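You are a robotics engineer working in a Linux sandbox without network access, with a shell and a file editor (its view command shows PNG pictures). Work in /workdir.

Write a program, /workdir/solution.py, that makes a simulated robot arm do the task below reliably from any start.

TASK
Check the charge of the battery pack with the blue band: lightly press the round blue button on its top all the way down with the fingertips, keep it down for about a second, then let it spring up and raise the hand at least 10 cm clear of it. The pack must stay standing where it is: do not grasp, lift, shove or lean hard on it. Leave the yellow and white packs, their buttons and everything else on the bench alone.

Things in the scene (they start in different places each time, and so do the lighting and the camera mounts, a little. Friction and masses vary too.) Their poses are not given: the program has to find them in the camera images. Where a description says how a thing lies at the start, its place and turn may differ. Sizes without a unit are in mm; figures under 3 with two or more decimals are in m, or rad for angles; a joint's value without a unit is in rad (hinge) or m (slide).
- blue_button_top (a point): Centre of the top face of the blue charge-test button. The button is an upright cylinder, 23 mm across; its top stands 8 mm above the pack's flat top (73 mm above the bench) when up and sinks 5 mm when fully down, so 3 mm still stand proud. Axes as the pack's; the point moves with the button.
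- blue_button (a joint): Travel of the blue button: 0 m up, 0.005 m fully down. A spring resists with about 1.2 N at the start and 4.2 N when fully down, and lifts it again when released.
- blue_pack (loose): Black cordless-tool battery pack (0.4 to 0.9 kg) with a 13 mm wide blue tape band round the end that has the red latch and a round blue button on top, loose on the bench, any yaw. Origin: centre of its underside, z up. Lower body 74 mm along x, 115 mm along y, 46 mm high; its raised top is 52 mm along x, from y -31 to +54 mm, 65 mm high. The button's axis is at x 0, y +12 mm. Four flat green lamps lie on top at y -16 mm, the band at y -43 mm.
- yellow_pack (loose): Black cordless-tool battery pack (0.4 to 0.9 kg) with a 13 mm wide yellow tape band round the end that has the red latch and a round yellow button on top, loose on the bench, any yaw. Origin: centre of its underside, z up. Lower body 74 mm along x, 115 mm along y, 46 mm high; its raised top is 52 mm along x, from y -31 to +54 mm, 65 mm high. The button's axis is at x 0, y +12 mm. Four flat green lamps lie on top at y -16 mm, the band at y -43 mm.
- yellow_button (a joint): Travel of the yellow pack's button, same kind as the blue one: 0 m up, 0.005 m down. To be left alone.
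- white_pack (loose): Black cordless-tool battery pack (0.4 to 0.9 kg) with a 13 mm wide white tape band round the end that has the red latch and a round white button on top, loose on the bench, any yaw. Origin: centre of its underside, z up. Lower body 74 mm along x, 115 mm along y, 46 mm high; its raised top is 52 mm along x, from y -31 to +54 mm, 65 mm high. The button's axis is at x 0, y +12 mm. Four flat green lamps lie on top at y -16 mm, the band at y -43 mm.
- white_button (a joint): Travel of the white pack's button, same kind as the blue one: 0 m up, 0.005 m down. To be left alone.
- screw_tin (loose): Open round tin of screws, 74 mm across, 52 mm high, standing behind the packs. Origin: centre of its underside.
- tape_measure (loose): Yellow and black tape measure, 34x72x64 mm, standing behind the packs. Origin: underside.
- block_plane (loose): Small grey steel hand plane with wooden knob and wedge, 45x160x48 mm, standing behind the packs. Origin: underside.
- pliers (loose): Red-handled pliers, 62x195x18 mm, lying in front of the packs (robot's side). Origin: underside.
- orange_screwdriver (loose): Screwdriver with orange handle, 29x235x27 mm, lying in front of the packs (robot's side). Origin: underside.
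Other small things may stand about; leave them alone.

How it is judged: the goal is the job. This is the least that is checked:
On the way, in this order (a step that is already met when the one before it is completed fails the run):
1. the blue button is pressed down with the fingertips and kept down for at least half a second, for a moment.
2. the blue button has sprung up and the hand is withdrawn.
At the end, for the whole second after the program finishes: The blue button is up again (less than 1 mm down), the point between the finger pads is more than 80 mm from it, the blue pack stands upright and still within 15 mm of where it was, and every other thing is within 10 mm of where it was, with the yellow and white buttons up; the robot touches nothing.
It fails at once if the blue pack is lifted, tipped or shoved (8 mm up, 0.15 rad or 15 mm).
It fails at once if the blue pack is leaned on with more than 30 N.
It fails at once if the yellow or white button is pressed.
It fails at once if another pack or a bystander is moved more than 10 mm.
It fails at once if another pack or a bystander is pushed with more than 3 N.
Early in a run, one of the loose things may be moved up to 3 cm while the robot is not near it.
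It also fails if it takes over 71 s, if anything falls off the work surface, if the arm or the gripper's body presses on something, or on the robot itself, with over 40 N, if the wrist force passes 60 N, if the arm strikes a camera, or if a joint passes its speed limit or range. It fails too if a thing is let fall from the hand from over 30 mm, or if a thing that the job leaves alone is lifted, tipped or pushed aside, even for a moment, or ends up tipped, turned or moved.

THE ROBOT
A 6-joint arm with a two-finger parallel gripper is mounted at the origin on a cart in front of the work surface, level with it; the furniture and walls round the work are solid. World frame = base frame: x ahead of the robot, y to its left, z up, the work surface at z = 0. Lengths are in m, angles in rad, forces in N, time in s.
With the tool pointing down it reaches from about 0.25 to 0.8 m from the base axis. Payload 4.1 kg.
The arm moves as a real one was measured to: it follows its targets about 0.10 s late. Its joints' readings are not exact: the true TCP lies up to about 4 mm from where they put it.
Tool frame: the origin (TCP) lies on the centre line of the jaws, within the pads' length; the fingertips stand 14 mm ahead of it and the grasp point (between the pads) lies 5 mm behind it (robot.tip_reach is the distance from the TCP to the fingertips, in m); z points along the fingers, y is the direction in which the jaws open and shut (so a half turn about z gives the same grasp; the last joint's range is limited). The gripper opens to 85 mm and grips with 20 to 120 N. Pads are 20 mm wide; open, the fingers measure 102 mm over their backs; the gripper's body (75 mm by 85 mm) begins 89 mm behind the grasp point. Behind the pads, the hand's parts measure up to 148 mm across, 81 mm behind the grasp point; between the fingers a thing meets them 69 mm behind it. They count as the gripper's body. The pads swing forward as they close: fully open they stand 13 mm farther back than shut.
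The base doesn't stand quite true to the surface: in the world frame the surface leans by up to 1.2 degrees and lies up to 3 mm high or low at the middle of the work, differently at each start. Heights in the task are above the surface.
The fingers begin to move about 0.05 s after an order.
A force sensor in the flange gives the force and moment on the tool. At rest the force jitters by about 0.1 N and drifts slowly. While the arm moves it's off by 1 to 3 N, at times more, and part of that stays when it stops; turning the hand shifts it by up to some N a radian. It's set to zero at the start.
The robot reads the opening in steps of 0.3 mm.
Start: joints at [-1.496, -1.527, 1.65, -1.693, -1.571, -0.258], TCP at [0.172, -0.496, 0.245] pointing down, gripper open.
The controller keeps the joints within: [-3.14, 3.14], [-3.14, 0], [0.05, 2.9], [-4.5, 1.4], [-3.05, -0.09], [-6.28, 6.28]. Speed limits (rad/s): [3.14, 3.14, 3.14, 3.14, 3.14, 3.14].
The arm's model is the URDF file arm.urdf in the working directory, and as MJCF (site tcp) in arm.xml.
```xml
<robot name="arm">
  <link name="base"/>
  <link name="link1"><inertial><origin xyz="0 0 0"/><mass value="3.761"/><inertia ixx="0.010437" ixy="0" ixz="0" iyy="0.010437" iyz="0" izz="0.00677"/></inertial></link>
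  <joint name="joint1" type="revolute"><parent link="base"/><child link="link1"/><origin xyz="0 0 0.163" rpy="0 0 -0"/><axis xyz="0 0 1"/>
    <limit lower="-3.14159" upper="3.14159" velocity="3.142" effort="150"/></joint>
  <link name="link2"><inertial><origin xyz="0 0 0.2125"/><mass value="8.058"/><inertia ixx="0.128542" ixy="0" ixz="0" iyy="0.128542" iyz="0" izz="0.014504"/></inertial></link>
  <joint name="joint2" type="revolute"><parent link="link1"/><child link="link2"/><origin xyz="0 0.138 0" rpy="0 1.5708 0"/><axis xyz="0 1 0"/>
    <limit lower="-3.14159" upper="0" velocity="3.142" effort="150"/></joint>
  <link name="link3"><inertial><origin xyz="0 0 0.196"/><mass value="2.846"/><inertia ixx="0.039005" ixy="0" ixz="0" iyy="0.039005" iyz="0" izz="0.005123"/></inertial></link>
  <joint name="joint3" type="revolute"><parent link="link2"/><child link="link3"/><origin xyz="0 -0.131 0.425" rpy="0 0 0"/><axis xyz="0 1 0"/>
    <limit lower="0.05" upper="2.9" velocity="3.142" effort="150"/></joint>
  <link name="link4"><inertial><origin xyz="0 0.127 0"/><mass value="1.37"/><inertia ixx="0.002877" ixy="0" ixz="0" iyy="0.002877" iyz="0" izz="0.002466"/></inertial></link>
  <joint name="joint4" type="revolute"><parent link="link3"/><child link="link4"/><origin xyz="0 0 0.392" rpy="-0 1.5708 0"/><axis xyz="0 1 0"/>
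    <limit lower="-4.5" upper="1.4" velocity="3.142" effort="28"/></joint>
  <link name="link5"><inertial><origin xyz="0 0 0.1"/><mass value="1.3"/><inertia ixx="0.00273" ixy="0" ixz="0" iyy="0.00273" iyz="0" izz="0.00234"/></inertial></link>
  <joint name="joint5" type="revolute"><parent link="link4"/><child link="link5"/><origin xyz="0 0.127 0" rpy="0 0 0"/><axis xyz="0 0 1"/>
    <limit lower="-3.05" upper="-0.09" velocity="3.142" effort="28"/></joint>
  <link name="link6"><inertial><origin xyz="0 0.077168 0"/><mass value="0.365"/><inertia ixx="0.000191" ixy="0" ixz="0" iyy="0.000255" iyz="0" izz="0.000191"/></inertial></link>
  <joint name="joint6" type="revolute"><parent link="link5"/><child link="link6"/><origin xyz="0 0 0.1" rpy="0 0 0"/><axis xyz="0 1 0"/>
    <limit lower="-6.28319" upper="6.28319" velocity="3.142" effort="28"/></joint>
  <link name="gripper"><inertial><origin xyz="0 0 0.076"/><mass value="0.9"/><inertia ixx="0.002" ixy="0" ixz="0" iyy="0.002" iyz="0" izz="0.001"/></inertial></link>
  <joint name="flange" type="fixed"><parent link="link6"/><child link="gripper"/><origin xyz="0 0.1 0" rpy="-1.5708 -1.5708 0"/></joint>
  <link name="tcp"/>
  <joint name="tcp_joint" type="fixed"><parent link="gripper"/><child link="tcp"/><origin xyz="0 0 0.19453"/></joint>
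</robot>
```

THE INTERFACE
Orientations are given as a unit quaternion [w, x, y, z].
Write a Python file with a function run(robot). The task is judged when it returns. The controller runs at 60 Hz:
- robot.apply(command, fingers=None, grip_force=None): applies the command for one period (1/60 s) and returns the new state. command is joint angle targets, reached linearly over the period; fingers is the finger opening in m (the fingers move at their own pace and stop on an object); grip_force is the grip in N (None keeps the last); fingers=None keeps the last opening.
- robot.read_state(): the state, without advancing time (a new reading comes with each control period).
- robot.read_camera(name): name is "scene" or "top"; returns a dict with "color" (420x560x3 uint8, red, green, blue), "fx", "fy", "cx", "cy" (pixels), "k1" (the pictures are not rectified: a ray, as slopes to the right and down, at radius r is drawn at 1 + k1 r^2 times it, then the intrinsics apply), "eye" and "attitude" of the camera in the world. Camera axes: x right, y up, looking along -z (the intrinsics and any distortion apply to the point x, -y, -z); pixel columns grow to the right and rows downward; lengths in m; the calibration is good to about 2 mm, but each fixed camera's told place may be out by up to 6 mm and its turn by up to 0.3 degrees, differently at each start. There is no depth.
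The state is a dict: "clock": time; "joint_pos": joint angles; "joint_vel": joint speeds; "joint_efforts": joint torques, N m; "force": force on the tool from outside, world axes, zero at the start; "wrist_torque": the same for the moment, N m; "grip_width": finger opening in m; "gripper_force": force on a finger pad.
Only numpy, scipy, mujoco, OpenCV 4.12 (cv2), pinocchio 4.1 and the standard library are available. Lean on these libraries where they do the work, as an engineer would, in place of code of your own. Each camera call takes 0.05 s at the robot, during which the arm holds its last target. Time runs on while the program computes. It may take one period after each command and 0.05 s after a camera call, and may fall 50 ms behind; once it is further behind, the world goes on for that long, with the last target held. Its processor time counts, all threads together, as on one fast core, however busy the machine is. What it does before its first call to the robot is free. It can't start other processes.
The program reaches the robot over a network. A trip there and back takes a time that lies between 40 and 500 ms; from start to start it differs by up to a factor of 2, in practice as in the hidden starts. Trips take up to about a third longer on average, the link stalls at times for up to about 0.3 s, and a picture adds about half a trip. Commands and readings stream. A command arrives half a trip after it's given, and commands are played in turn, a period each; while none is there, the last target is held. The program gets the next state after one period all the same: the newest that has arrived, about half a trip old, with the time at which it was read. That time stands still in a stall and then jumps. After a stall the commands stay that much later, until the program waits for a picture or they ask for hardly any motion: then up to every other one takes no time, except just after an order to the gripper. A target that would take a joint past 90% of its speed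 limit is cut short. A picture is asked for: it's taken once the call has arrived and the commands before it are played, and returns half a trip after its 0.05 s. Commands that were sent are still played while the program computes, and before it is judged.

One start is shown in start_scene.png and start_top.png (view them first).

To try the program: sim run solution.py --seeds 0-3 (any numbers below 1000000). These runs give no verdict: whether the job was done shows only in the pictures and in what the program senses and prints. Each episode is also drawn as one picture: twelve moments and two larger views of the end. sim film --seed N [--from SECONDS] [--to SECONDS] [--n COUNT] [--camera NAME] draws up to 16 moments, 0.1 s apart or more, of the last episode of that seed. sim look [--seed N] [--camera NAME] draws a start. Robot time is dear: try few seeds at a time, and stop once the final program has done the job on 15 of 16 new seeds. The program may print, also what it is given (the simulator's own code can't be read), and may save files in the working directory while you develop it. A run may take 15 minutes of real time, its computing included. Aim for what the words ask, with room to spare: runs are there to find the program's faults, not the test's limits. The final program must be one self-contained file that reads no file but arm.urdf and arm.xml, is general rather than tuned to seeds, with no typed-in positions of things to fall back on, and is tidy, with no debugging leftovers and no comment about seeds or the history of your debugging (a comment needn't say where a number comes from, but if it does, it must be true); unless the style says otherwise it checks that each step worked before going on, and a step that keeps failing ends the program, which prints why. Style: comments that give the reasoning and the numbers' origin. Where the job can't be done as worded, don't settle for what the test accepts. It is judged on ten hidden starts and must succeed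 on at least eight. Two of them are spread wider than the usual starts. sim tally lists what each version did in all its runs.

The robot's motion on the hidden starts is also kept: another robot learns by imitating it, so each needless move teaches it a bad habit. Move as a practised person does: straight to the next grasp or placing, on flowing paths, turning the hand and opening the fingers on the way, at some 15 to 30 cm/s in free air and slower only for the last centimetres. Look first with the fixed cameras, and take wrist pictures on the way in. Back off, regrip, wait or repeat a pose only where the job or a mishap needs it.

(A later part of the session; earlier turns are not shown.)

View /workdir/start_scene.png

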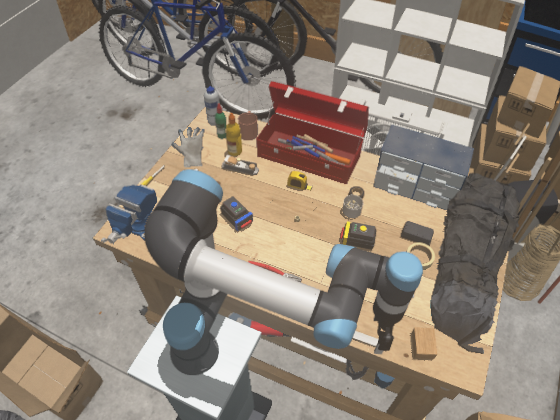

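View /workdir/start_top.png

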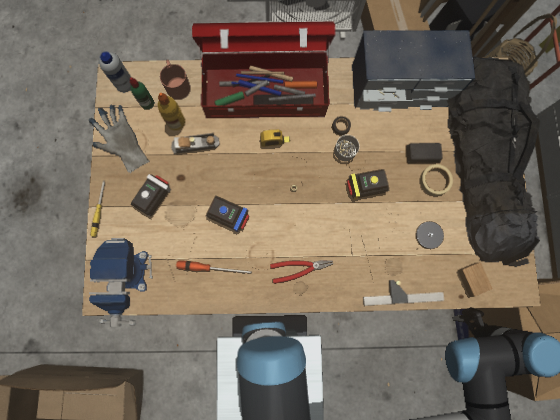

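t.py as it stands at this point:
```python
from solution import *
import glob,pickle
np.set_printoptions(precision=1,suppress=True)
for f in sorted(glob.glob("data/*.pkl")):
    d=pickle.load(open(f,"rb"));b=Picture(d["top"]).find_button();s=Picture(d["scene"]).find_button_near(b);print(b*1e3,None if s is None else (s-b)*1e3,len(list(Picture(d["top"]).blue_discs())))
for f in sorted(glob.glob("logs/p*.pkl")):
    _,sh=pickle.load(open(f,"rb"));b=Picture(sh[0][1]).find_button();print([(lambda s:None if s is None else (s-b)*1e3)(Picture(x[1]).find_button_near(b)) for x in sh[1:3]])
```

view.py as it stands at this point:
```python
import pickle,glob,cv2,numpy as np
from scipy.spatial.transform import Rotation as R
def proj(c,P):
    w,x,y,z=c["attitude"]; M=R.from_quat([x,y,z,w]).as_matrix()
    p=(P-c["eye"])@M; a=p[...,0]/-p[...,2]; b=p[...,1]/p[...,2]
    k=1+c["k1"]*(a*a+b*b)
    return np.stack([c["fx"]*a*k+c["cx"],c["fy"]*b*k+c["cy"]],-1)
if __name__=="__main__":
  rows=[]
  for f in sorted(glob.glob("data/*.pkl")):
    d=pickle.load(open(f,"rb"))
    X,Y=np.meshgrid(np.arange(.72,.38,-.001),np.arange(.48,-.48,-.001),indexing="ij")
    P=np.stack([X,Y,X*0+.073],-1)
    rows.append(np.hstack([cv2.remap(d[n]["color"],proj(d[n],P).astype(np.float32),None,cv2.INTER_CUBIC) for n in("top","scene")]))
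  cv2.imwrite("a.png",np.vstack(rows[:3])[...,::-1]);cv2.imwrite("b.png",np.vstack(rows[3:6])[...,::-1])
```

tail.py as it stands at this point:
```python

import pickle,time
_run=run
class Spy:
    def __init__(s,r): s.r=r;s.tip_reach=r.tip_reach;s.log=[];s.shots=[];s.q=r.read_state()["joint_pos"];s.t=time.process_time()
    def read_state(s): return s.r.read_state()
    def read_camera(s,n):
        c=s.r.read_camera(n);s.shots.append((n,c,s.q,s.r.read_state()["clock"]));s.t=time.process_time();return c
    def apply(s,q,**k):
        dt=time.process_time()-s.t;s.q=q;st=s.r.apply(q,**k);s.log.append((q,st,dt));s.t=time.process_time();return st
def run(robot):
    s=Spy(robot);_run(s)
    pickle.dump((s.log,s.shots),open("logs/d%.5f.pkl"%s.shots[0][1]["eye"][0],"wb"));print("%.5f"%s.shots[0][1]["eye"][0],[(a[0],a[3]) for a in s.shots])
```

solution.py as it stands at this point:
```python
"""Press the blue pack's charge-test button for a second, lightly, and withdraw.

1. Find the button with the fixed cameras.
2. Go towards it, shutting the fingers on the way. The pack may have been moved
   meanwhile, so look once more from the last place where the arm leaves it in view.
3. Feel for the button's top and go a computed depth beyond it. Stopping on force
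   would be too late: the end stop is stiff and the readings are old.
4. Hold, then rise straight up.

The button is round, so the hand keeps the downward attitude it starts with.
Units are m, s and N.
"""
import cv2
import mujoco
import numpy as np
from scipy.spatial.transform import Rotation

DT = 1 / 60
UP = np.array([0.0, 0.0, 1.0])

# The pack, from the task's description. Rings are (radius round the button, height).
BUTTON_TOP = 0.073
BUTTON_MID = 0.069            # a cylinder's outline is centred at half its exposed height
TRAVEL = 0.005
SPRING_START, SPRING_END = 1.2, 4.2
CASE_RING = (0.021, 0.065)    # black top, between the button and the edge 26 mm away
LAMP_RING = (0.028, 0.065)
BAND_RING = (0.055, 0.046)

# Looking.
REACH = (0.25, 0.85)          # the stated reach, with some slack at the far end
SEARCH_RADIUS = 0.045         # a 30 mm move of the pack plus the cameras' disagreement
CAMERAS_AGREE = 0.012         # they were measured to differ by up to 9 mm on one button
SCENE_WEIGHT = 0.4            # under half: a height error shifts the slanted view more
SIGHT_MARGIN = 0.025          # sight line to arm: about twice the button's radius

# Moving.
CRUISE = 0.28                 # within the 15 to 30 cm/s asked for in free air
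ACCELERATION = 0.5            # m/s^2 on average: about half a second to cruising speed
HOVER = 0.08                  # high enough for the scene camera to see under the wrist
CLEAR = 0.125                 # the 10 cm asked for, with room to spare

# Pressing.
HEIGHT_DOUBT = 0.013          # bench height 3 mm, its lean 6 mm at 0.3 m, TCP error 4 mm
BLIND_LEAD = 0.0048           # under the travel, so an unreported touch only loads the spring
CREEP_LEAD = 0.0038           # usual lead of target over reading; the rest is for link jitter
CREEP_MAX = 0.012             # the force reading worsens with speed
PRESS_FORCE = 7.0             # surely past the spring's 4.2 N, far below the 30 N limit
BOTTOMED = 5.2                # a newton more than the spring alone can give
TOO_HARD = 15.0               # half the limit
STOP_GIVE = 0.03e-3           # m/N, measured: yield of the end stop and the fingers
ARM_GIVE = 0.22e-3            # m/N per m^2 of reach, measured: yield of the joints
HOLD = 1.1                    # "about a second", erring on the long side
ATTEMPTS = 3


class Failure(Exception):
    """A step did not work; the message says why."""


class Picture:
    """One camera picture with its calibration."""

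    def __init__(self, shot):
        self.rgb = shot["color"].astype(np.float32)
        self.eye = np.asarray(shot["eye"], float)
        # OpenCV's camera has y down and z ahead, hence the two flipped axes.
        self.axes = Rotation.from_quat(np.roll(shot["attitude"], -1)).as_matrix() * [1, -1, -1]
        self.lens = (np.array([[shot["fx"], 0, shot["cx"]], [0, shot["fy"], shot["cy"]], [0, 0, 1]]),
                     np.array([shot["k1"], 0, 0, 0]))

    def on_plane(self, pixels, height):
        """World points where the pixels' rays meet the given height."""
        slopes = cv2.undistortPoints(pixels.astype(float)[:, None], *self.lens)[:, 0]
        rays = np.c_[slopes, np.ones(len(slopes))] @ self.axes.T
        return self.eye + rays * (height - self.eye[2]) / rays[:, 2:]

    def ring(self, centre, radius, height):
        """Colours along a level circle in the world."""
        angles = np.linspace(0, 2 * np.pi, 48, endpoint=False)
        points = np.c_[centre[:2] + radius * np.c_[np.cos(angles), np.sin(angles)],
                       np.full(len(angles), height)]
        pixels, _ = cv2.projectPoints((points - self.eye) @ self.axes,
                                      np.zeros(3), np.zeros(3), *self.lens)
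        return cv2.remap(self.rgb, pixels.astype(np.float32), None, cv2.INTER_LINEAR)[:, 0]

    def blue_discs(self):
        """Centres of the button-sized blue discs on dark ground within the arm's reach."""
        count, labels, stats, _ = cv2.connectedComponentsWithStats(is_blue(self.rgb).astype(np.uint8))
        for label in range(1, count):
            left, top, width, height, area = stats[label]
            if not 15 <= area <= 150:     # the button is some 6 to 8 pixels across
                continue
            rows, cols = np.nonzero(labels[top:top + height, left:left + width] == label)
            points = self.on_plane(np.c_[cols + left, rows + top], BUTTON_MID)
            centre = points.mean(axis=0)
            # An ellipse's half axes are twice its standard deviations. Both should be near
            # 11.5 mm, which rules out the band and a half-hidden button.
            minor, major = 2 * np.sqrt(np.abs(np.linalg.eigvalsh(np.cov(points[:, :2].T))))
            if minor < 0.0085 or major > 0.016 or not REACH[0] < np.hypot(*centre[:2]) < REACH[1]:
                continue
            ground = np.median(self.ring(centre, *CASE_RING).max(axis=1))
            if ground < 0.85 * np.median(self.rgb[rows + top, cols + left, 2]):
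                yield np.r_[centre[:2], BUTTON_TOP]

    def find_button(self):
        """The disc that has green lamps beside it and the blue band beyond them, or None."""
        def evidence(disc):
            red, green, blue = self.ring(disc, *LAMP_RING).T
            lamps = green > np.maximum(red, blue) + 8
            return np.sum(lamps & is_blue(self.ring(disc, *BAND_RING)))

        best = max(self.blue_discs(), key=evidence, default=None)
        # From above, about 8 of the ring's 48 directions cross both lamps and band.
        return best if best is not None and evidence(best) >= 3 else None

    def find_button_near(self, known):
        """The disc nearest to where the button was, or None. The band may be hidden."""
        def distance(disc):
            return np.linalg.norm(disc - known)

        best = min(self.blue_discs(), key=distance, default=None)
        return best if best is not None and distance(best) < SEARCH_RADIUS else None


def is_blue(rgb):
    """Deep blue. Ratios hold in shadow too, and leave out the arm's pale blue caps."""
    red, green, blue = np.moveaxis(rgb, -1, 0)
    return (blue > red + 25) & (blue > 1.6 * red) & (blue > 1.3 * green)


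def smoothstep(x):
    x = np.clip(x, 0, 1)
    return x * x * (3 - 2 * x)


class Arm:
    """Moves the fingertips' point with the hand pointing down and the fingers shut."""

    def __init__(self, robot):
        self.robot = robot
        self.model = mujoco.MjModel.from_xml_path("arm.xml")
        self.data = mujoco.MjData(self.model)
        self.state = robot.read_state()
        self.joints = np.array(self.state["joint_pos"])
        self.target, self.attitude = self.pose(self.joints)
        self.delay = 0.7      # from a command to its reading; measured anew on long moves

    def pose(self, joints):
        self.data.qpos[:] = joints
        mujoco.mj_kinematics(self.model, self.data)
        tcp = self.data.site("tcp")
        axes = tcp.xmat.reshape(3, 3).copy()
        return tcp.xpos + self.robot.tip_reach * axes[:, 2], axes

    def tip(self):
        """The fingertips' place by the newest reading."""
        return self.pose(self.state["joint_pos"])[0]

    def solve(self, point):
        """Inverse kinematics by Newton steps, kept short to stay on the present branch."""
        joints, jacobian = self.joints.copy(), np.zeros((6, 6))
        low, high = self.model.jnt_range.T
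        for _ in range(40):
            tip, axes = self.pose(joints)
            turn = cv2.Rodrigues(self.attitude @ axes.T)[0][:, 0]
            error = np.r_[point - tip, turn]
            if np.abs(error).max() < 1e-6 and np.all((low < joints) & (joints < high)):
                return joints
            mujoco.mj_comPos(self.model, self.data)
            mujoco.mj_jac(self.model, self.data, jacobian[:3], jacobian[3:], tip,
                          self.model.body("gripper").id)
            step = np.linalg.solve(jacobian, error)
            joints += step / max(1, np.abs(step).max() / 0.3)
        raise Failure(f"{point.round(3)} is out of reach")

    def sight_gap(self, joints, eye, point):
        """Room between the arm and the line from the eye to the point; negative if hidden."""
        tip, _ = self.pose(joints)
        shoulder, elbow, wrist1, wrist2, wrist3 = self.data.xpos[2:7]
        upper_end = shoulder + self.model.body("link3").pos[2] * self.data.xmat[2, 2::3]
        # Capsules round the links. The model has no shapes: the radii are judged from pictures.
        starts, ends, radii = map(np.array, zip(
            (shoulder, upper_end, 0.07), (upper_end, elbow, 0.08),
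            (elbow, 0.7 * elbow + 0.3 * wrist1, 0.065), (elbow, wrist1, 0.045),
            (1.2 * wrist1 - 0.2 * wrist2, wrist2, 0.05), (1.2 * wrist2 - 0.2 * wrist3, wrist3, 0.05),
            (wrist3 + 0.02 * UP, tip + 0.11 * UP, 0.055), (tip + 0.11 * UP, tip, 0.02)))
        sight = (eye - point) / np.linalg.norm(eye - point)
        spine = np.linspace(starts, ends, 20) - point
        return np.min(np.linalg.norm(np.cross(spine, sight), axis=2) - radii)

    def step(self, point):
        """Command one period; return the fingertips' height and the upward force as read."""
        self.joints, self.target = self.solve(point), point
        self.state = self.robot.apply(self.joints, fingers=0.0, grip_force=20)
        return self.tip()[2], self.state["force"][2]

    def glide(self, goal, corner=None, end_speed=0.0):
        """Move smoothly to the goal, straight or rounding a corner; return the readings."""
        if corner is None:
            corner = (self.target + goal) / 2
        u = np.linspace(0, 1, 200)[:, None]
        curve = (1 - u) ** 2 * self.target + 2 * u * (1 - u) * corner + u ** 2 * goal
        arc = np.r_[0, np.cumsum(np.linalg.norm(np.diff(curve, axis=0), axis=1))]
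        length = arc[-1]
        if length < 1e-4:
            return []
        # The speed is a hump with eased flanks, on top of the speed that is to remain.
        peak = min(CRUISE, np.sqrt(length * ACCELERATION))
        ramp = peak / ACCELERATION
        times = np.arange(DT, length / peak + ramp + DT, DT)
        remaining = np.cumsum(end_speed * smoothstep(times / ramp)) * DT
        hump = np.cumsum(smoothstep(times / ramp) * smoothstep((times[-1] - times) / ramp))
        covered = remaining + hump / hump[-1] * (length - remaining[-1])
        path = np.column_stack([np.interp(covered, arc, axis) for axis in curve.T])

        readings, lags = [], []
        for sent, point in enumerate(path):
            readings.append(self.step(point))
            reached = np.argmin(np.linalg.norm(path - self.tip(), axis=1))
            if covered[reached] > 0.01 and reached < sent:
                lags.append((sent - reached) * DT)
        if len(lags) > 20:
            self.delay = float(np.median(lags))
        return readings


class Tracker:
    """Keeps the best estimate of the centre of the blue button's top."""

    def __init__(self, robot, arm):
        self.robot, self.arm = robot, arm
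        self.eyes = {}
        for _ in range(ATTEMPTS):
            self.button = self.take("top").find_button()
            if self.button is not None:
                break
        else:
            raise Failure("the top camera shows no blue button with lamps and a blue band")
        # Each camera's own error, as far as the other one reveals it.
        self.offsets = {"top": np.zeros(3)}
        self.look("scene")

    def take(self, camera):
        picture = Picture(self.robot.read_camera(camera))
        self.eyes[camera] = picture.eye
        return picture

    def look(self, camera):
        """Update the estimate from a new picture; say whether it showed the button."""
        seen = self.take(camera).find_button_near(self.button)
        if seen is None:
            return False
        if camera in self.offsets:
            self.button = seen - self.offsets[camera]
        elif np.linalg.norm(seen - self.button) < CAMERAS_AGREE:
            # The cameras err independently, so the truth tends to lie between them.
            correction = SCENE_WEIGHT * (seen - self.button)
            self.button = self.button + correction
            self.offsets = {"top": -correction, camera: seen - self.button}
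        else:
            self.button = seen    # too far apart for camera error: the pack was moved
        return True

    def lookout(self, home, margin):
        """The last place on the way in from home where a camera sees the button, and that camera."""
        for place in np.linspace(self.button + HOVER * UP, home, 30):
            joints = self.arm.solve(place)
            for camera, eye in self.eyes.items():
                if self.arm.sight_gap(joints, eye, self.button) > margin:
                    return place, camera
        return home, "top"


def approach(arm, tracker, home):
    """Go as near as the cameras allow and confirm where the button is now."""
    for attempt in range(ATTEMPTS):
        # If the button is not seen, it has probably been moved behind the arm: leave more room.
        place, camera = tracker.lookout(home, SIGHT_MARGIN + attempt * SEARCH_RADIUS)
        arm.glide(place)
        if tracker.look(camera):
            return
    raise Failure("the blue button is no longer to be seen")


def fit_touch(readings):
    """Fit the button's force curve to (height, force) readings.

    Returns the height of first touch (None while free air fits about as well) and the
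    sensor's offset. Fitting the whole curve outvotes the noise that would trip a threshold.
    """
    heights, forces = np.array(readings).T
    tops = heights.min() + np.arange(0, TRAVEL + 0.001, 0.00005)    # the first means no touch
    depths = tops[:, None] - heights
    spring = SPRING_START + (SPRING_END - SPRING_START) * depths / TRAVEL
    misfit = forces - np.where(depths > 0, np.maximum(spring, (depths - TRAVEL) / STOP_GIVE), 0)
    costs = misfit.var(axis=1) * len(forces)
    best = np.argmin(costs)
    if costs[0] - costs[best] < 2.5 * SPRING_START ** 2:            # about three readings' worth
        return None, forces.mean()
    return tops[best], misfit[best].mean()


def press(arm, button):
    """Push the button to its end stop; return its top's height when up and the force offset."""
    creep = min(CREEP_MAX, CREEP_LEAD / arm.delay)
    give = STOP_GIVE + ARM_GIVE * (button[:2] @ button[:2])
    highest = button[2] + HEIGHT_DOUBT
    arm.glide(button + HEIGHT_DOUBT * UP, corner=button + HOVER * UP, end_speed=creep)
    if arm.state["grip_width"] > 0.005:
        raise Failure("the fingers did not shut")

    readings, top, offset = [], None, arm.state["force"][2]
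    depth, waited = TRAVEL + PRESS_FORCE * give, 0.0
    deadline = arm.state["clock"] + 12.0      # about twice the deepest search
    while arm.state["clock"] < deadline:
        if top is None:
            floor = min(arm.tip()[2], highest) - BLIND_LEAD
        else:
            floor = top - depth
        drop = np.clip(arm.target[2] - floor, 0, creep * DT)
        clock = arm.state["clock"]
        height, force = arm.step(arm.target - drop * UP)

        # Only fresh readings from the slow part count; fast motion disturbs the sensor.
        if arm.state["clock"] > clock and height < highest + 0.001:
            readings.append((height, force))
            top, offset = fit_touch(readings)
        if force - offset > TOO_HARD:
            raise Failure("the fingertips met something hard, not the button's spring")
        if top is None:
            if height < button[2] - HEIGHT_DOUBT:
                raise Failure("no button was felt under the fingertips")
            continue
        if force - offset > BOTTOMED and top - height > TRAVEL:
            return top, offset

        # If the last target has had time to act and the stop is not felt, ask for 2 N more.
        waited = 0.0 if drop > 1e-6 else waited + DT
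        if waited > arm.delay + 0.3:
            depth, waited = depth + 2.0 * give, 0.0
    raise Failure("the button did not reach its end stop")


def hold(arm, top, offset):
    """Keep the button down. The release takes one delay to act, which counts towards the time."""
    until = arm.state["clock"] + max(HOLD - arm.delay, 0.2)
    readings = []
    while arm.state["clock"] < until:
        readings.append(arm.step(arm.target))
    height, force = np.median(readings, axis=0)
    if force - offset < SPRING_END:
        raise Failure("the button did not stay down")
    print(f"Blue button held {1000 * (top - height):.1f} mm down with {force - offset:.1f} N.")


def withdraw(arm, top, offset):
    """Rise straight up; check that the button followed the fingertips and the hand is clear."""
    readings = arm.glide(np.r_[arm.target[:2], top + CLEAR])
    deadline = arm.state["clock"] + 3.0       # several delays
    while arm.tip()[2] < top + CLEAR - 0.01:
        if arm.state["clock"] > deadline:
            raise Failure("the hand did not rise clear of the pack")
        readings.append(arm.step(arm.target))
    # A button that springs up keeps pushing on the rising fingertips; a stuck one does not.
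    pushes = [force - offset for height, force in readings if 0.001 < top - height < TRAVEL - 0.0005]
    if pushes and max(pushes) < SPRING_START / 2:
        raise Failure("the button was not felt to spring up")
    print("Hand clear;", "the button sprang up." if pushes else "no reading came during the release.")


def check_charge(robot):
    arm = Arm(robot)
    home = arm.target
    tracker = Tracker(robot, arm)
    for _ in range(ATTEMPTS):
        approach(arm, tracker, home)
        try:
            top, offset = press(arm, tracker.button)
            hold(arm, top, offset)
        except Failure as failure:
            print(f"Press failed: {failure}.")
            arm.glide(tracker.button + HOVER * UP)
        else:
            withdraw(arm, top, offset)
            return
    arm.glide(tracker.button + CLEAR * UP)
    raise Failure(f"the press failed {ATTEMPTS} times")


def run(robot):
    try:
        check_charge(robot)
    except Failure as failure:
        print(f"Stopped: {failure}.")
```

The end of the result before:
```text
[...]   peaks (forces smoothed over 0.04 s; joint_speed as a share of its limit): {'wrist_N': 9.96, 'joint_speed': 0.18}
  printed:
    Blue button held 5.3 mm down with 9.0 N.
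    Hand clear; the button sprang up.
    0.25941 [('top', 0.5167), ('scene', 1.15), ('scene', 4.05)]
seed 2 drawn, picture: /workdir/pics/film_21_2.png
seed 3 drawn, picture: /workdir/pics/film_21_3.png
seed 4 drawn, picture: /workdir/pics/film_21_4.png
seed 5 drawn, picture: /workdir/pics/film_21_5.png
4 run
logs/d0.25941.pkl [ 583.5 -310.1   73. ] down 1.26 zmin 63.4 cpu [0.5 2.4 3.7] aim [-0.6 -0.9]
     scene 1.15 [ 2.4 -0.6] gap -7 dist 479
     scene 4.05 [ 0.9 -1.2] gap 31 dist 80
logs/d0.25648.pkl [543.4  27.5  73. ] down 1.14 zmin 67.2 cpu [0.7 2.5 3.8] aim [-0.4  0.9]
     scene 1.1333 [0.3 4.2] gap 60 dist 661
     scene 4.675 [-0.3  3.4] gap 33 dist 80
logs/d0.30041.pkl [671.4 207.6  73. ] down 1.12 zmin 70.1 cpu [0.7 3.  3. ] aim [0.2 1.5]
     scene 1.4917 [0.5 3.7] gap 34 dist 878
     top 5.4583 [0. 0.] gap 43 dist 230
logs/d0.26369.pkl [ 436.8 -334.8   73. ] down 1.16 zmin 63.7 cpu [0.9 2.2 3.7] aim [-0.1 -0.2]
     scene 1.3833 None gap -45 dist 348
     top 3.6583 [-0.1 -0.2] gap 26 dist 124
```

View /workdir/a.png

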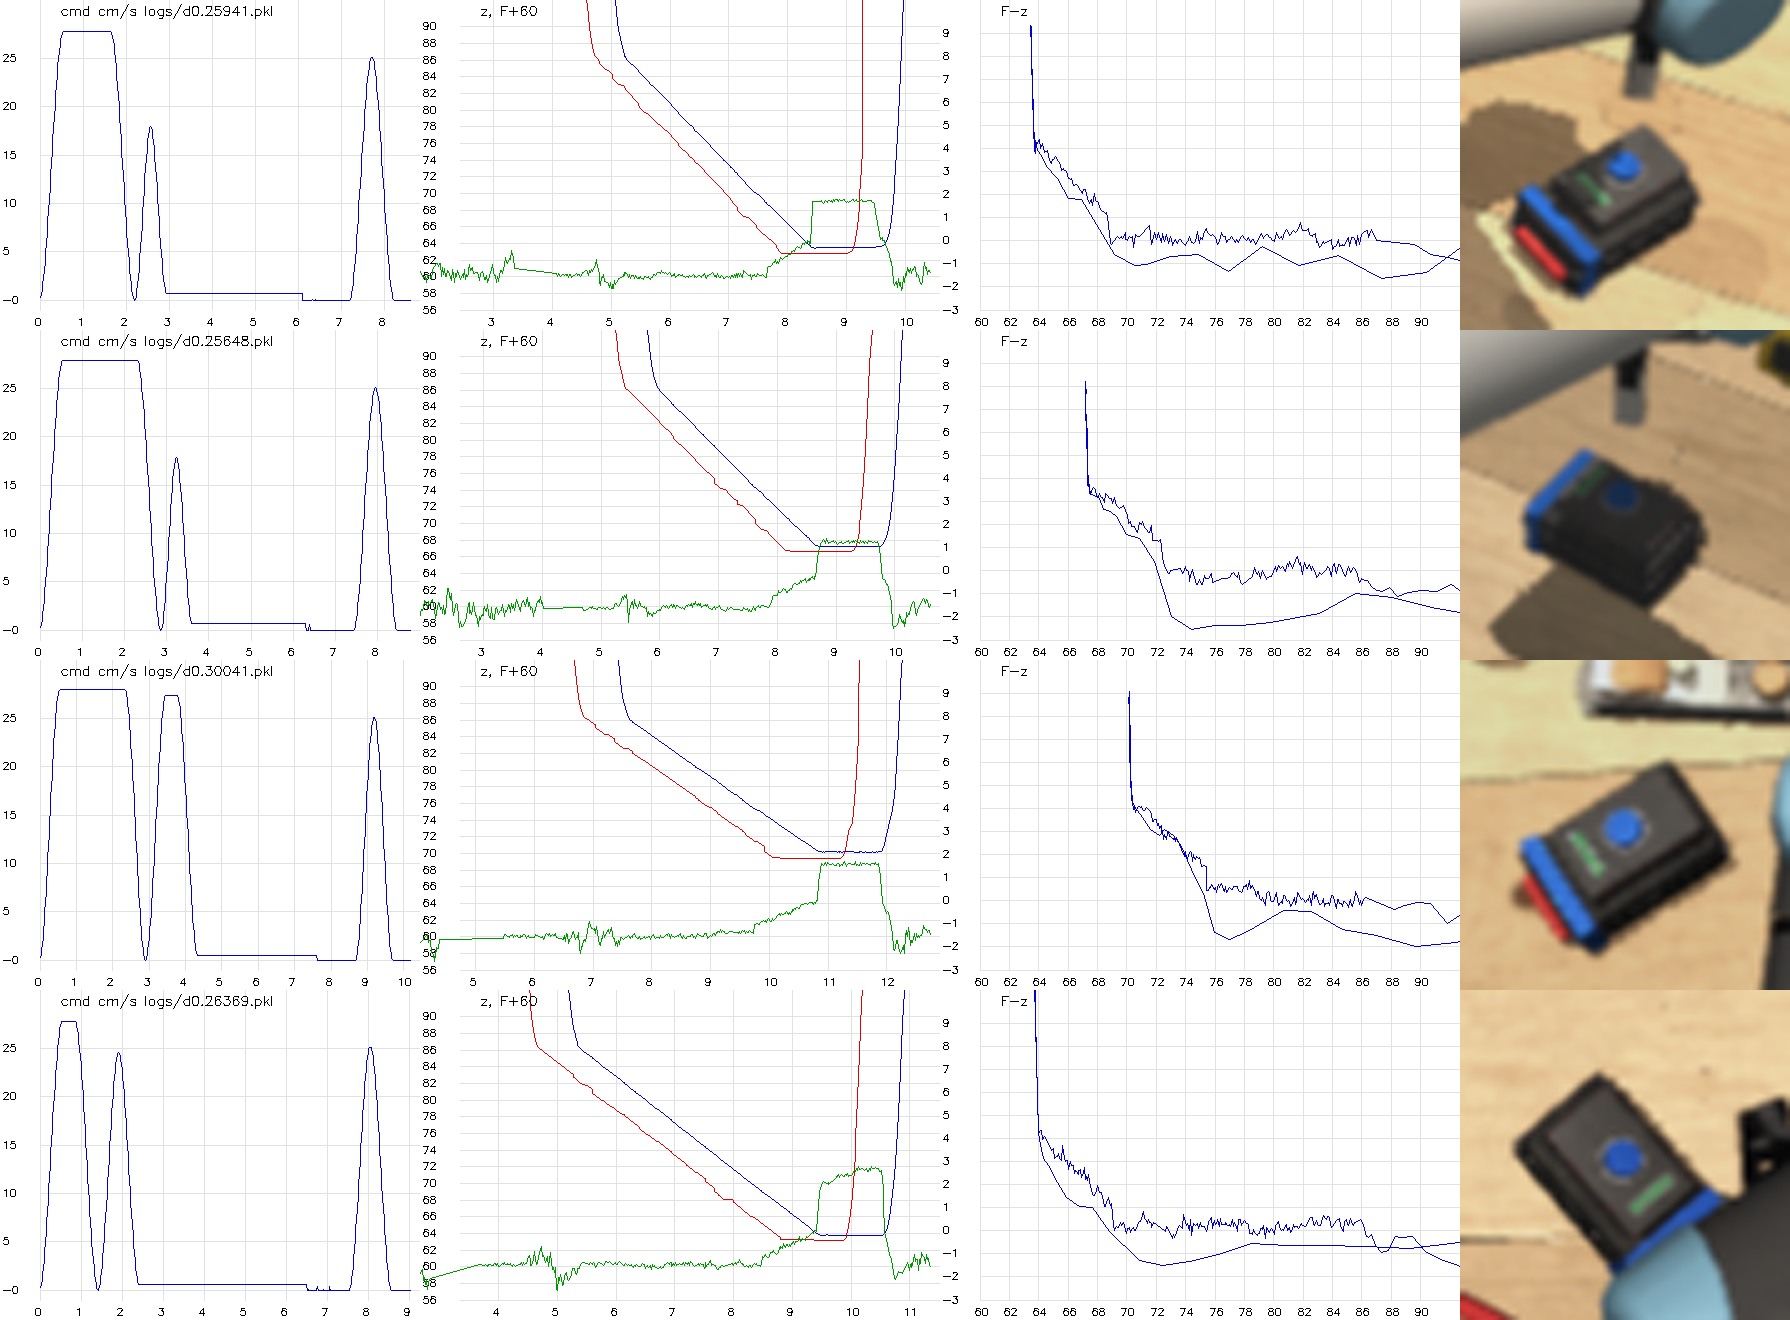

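```bash
cd /workdir; python3 - <<'E'
s=open("solution.py").read()
def rep(a,b):
    global s
    assert s.count(a)==1,a
    s=s.replace(a,b)
rep("CAMERAS_AGREE = 0.012         # they were measured to differ by up to 9 mm on one button","CAMERAS_AGREE = 0.014         # they were measured to differ by some 3 to 11 mm on one button")
rep("PRESS_FORCE = 7.0             # surely past the spring's 4.2 N, far below the 30 N limit","PRESS_FORCE = 6.0             # past the spring's 4.2 N, far below the 30 N limit")
rep("(blue > red + 25)","(blue > red + 20)")
rep("""            return False
        if camera in self.offsets:""","""            return False
        before = self.button
        if camera in self.offsets:""")
rep("""the pack was moved
        return True""","""the pack was moved
        shift = np.linalg.norm(self.button - before)
        if shift > SCENE_WEIGHT * CAMERAS_AGREE:
            print(f"The button is {1000 * shift:.0f} mm from where it was seen before; aiming there.")
        return True""")
open("solution.py","w").write(s)
t=open("tail.py").read()
t=t.replace("c=s.r.read_camera(n);","""c=dict(s.r.read_camera(n))
        if not s.shots: a=c["eye"][0]*1e5;s.d=.03*np.array([np.cos(a),np.sin(a),0]);print("spoof",s.d)
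        if len(s.shots)<2: c["eye"]=c["eye"]+s.d
        """)
open("spoof.py","w").write(s+t)
E
python3 t.py | head -14; sim run spoof.py --seeds 6-9 && python3 an.py 4
```

View /workdir/a.png

```text
[ 515.5 -182.8   73. ] [ 4.5 -5.8  0. ] 1
[469.9 285.5  73. ] None 1
[543.4  27.5  73. ] [0.3 4.2 0. ] 1
[ 583.5 -310.1   73. ] [ 2.4 -0.6  0. ] 1
[ 436.8 -334.8   73. ] None 1
[508.8 324.   73. ] None 1
[ 598.6 -201.6   73. ] [-7.7 -0.9  0. ] 1
[ 551.1 -290.2   73. ] [-0.2  6.8  0. ] 1
[ 532.4 -165.7   73. ] [-5.9  1.2  0. ] 1
[562.3 344.   73. ] None 1
[ 540.6 -236.7   73. ] [6.8 1.8 0. ] 1
[ 659.1 -231.9   73. ] [-2.6 -1.5  0. ] 1
[671.4 207.6  73. ] [0.5 3.7 0. ] 1
[ 622.3 -194.5   73. ] [ 7.7 -4.6  0. ] 1
seed 6: ran (13.57 s)
  peaks (forces smoothed over 0.04 s; joint_speed as a share of its limit): {'wrist_N': 9.45, 'joint_speed': 0.25}
  printed:
    spoof [0.02458564 0.01719145 0.        ]
    The button is 30 mm from where it was seen before; aiming there.
    Blue button held 5.2 mm down with 8.5 N.
    Hand clear; the button sprang up.
    0.31104 [('top', 0.5333), ('scene', 1.4083), ('top', 5.3917)]
seed 7: ran (16.36 s)
  peaks (forces smoothed over 0.04 s; joint_speed as a share of its limit): {'wrist_N': 10.29, 'joint_speed': 0.19}
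  printed:
    spoof [ 0.02918668 -0.00693814  0.        ]
    The button is 30 mm from where it was seen before; aiming there.
    Blue button held 5.3 mm down with 9.7 N.
    Hand clear; the button sprang up.
    0.30012 [('top', 0.6667), ('scene', 1.65), ('scene', 5.075), ('top', 7.1583)]
seed 8: ran (15.57 s)
  peaks (forces smoothed over 0.04 s; joint_speed as a share of its limit): {'wrist_N': 9.13, 'joint_speed': 0.25}
  printed:
    spoof [ 0.02922396 -0.00677939  0.        ]
    The button is 30 mm from where it was seen before; aiming there.
    Blue button held 5.2 mm down with 7.8 N.
    Hand clear; the button sprang up.
    0.29657 [('top', 0.675), ('scene', 1.65), ('top', 5.625)]
seed 9: ran (12.8 s)
  peaks (forces smoothed over 0.04 s; joint_speed as a share of its limit): {'wrist_N': 10.09, 'joint_speed': 0.19}
  printed:
    spoof [0.02759291 0.01177417 0.        ]
    The button is 34 mm from where it was seen before; aiming there.
    Blue button held 5.3 mm down with 9.0 N.
    Hand clear; the button sprang up.
    0.30267 [('top', 0.6333), ('scene', 1.5), ('scene', 4.625)]
seed 6 drawn, picture: /workdir/pics/film_25_6.png
seed 7 drawn, picture: /workdir/pics/film_25_7.png
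seed 8 drawn, picture: /workdir/pics/film_25_8.png
seed 9 drawn, picture: /workdir/pics/film_25_9.png
4 run
logs/d0.30267.pkl [ 578.7 -278.5   73. ] down 1.23 zmin 70.4 cpu [0.8 2.4 3.7] aim [-31.7 -10.6]
     scene 1.5 [-0.2  6.8] gap 19 dist 488
     scene 4.625 [-31.9  -6.5] gap 29 dist 80
logs/d0.31104.pkl [586.9 361.2  73. ] down 1.25 zmin 72.7 cpu [0.8 4.2 6.3] aim [-24.6 -17.2]
     scene 1.4083 None gap -11 dist 966
     top 5.3917 [-24.6 -17.2] gap 21 dist 250
logs/d0.29657.pkl [538.  317.3  73. ] down 1.15 zmin 68.6 cpu [0.9 3.4 6. ] aim [-29.2   6.8]
     scene 1.65 None gap -55 dist 906
     top 5.625 [-29.2   6.8] gap 35 dist 237
logs/d0.30012.pkl [ 627.8 -208.5   73. ] down 1.13 zmin 68.2 cpu [1.6 3.1 5.8] aim [-32.3   6.6]
     scene 1.65 [-7.7 -0.9] gap 26 dist 562
     scene 5.075 None gap 31 dist 80
     top 7.1583 [-29.2   6.9] gap 76 dist 199
```

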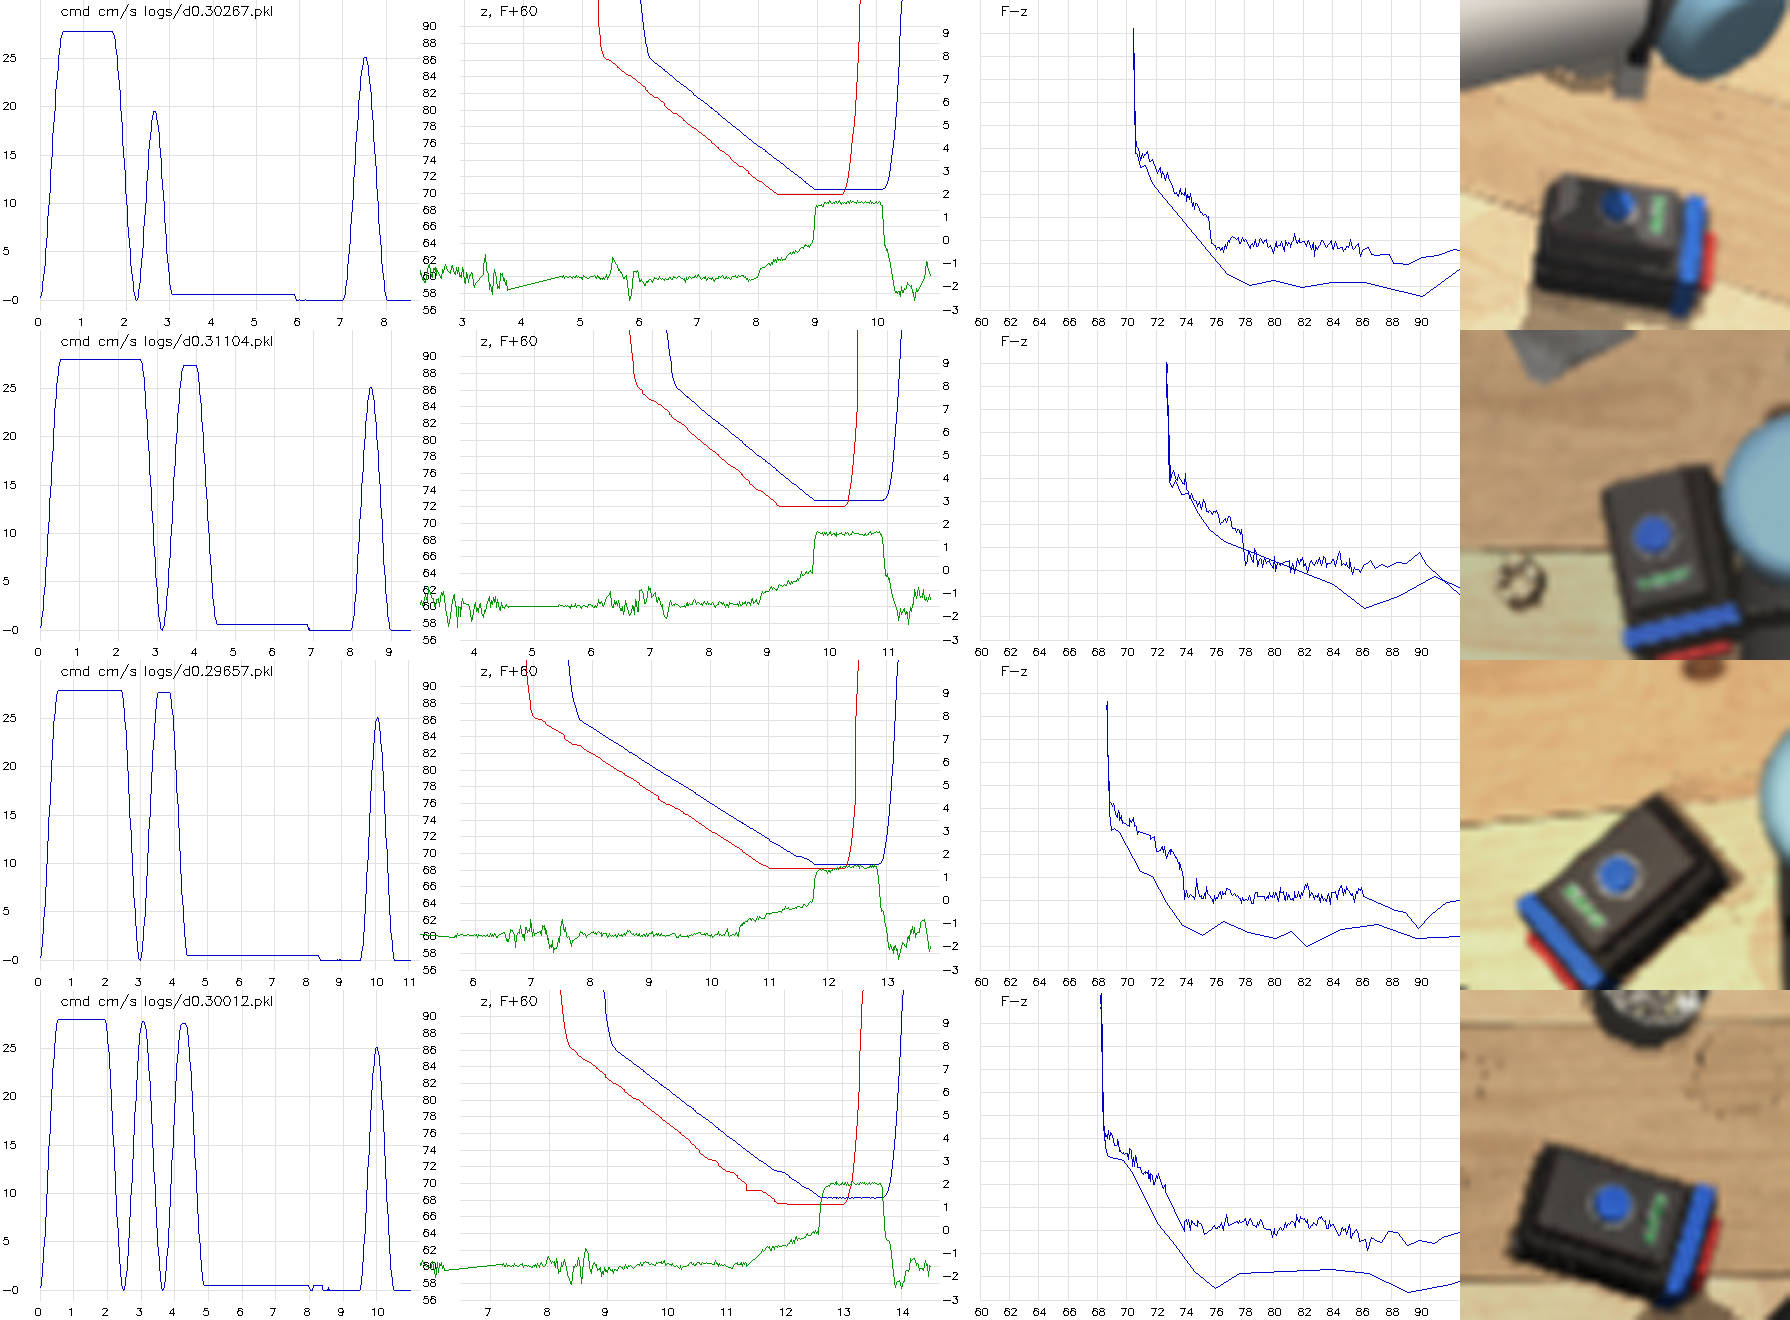

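```bash
cd /workdir; cat > t2.py <<'E'
from solution import *
from view import proj
import pickle
ims=[]
for f in ("0.30012","0.30267","0.25648"):
    log,sh=pickle.load(open("logs/d%s.pkl"%f,"rb"));c=sh[2][1];P=Picture(c)
    class F:
        tip_reach=.014
        def read_state(s): return {"joint_pos":log[-1][0]}
    b=Arm(F()).target;b[2]=.069
    u=proj(c,b).round().astype(int);cr=c["color"][u[1]-20:u[1]+20,u[0]-20:u[0]+20]
    print(cr[20,14:26].tolist(),np.median(P.ring(b,*CASE_RING),0))
    m=np.repeat(is_blue(cr.astype(float))[...,None],3,2).astype(np.uint8)*255
    ims.append(cv2.resize(np.vstack([cr,m]),None,fx=10,fy=10,interpolation=0))
cv2.imwrite("a.png",np.hstack(ims)[...,::-1])
E
python3 t2.py
```

View /workdir/a.png

```text
[[65, 60, 52], [60, 54, 47], [59, 59, 63], [55, 57, 77], [53, 56, 79], [54, 57, 79], [54, 56, 78], [55, 57, 77], [57, 55, 60], [60, 54, 47], [64, 58, 49], [82, 71, 57]] [70.31201  64.01904  56.262207]
[[63, 62, 60], [66, 69, 80], [25, 56, 106], [28, 59, 110], [31, 65, 124], [31, 66, 125], [37, 78, 148], [69, 118, 206], [107, 123, 155], [99, 94, 93], [98, 94, 91], [114, 109, 106]] [69.958984 66.634766 64.6001  ]
[[40, 39, 39], [44, 43, 43], [41, 49, 61], [26, 44, 72], [22, 43, 74], [22, 43, 73], [23, 43, 74], [22, 42, 74], [32, 47, 70], [47, 48, 52], [42, 40, 41], [40, 38, 38]] [41.27588  40.612305 40.      ]
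```

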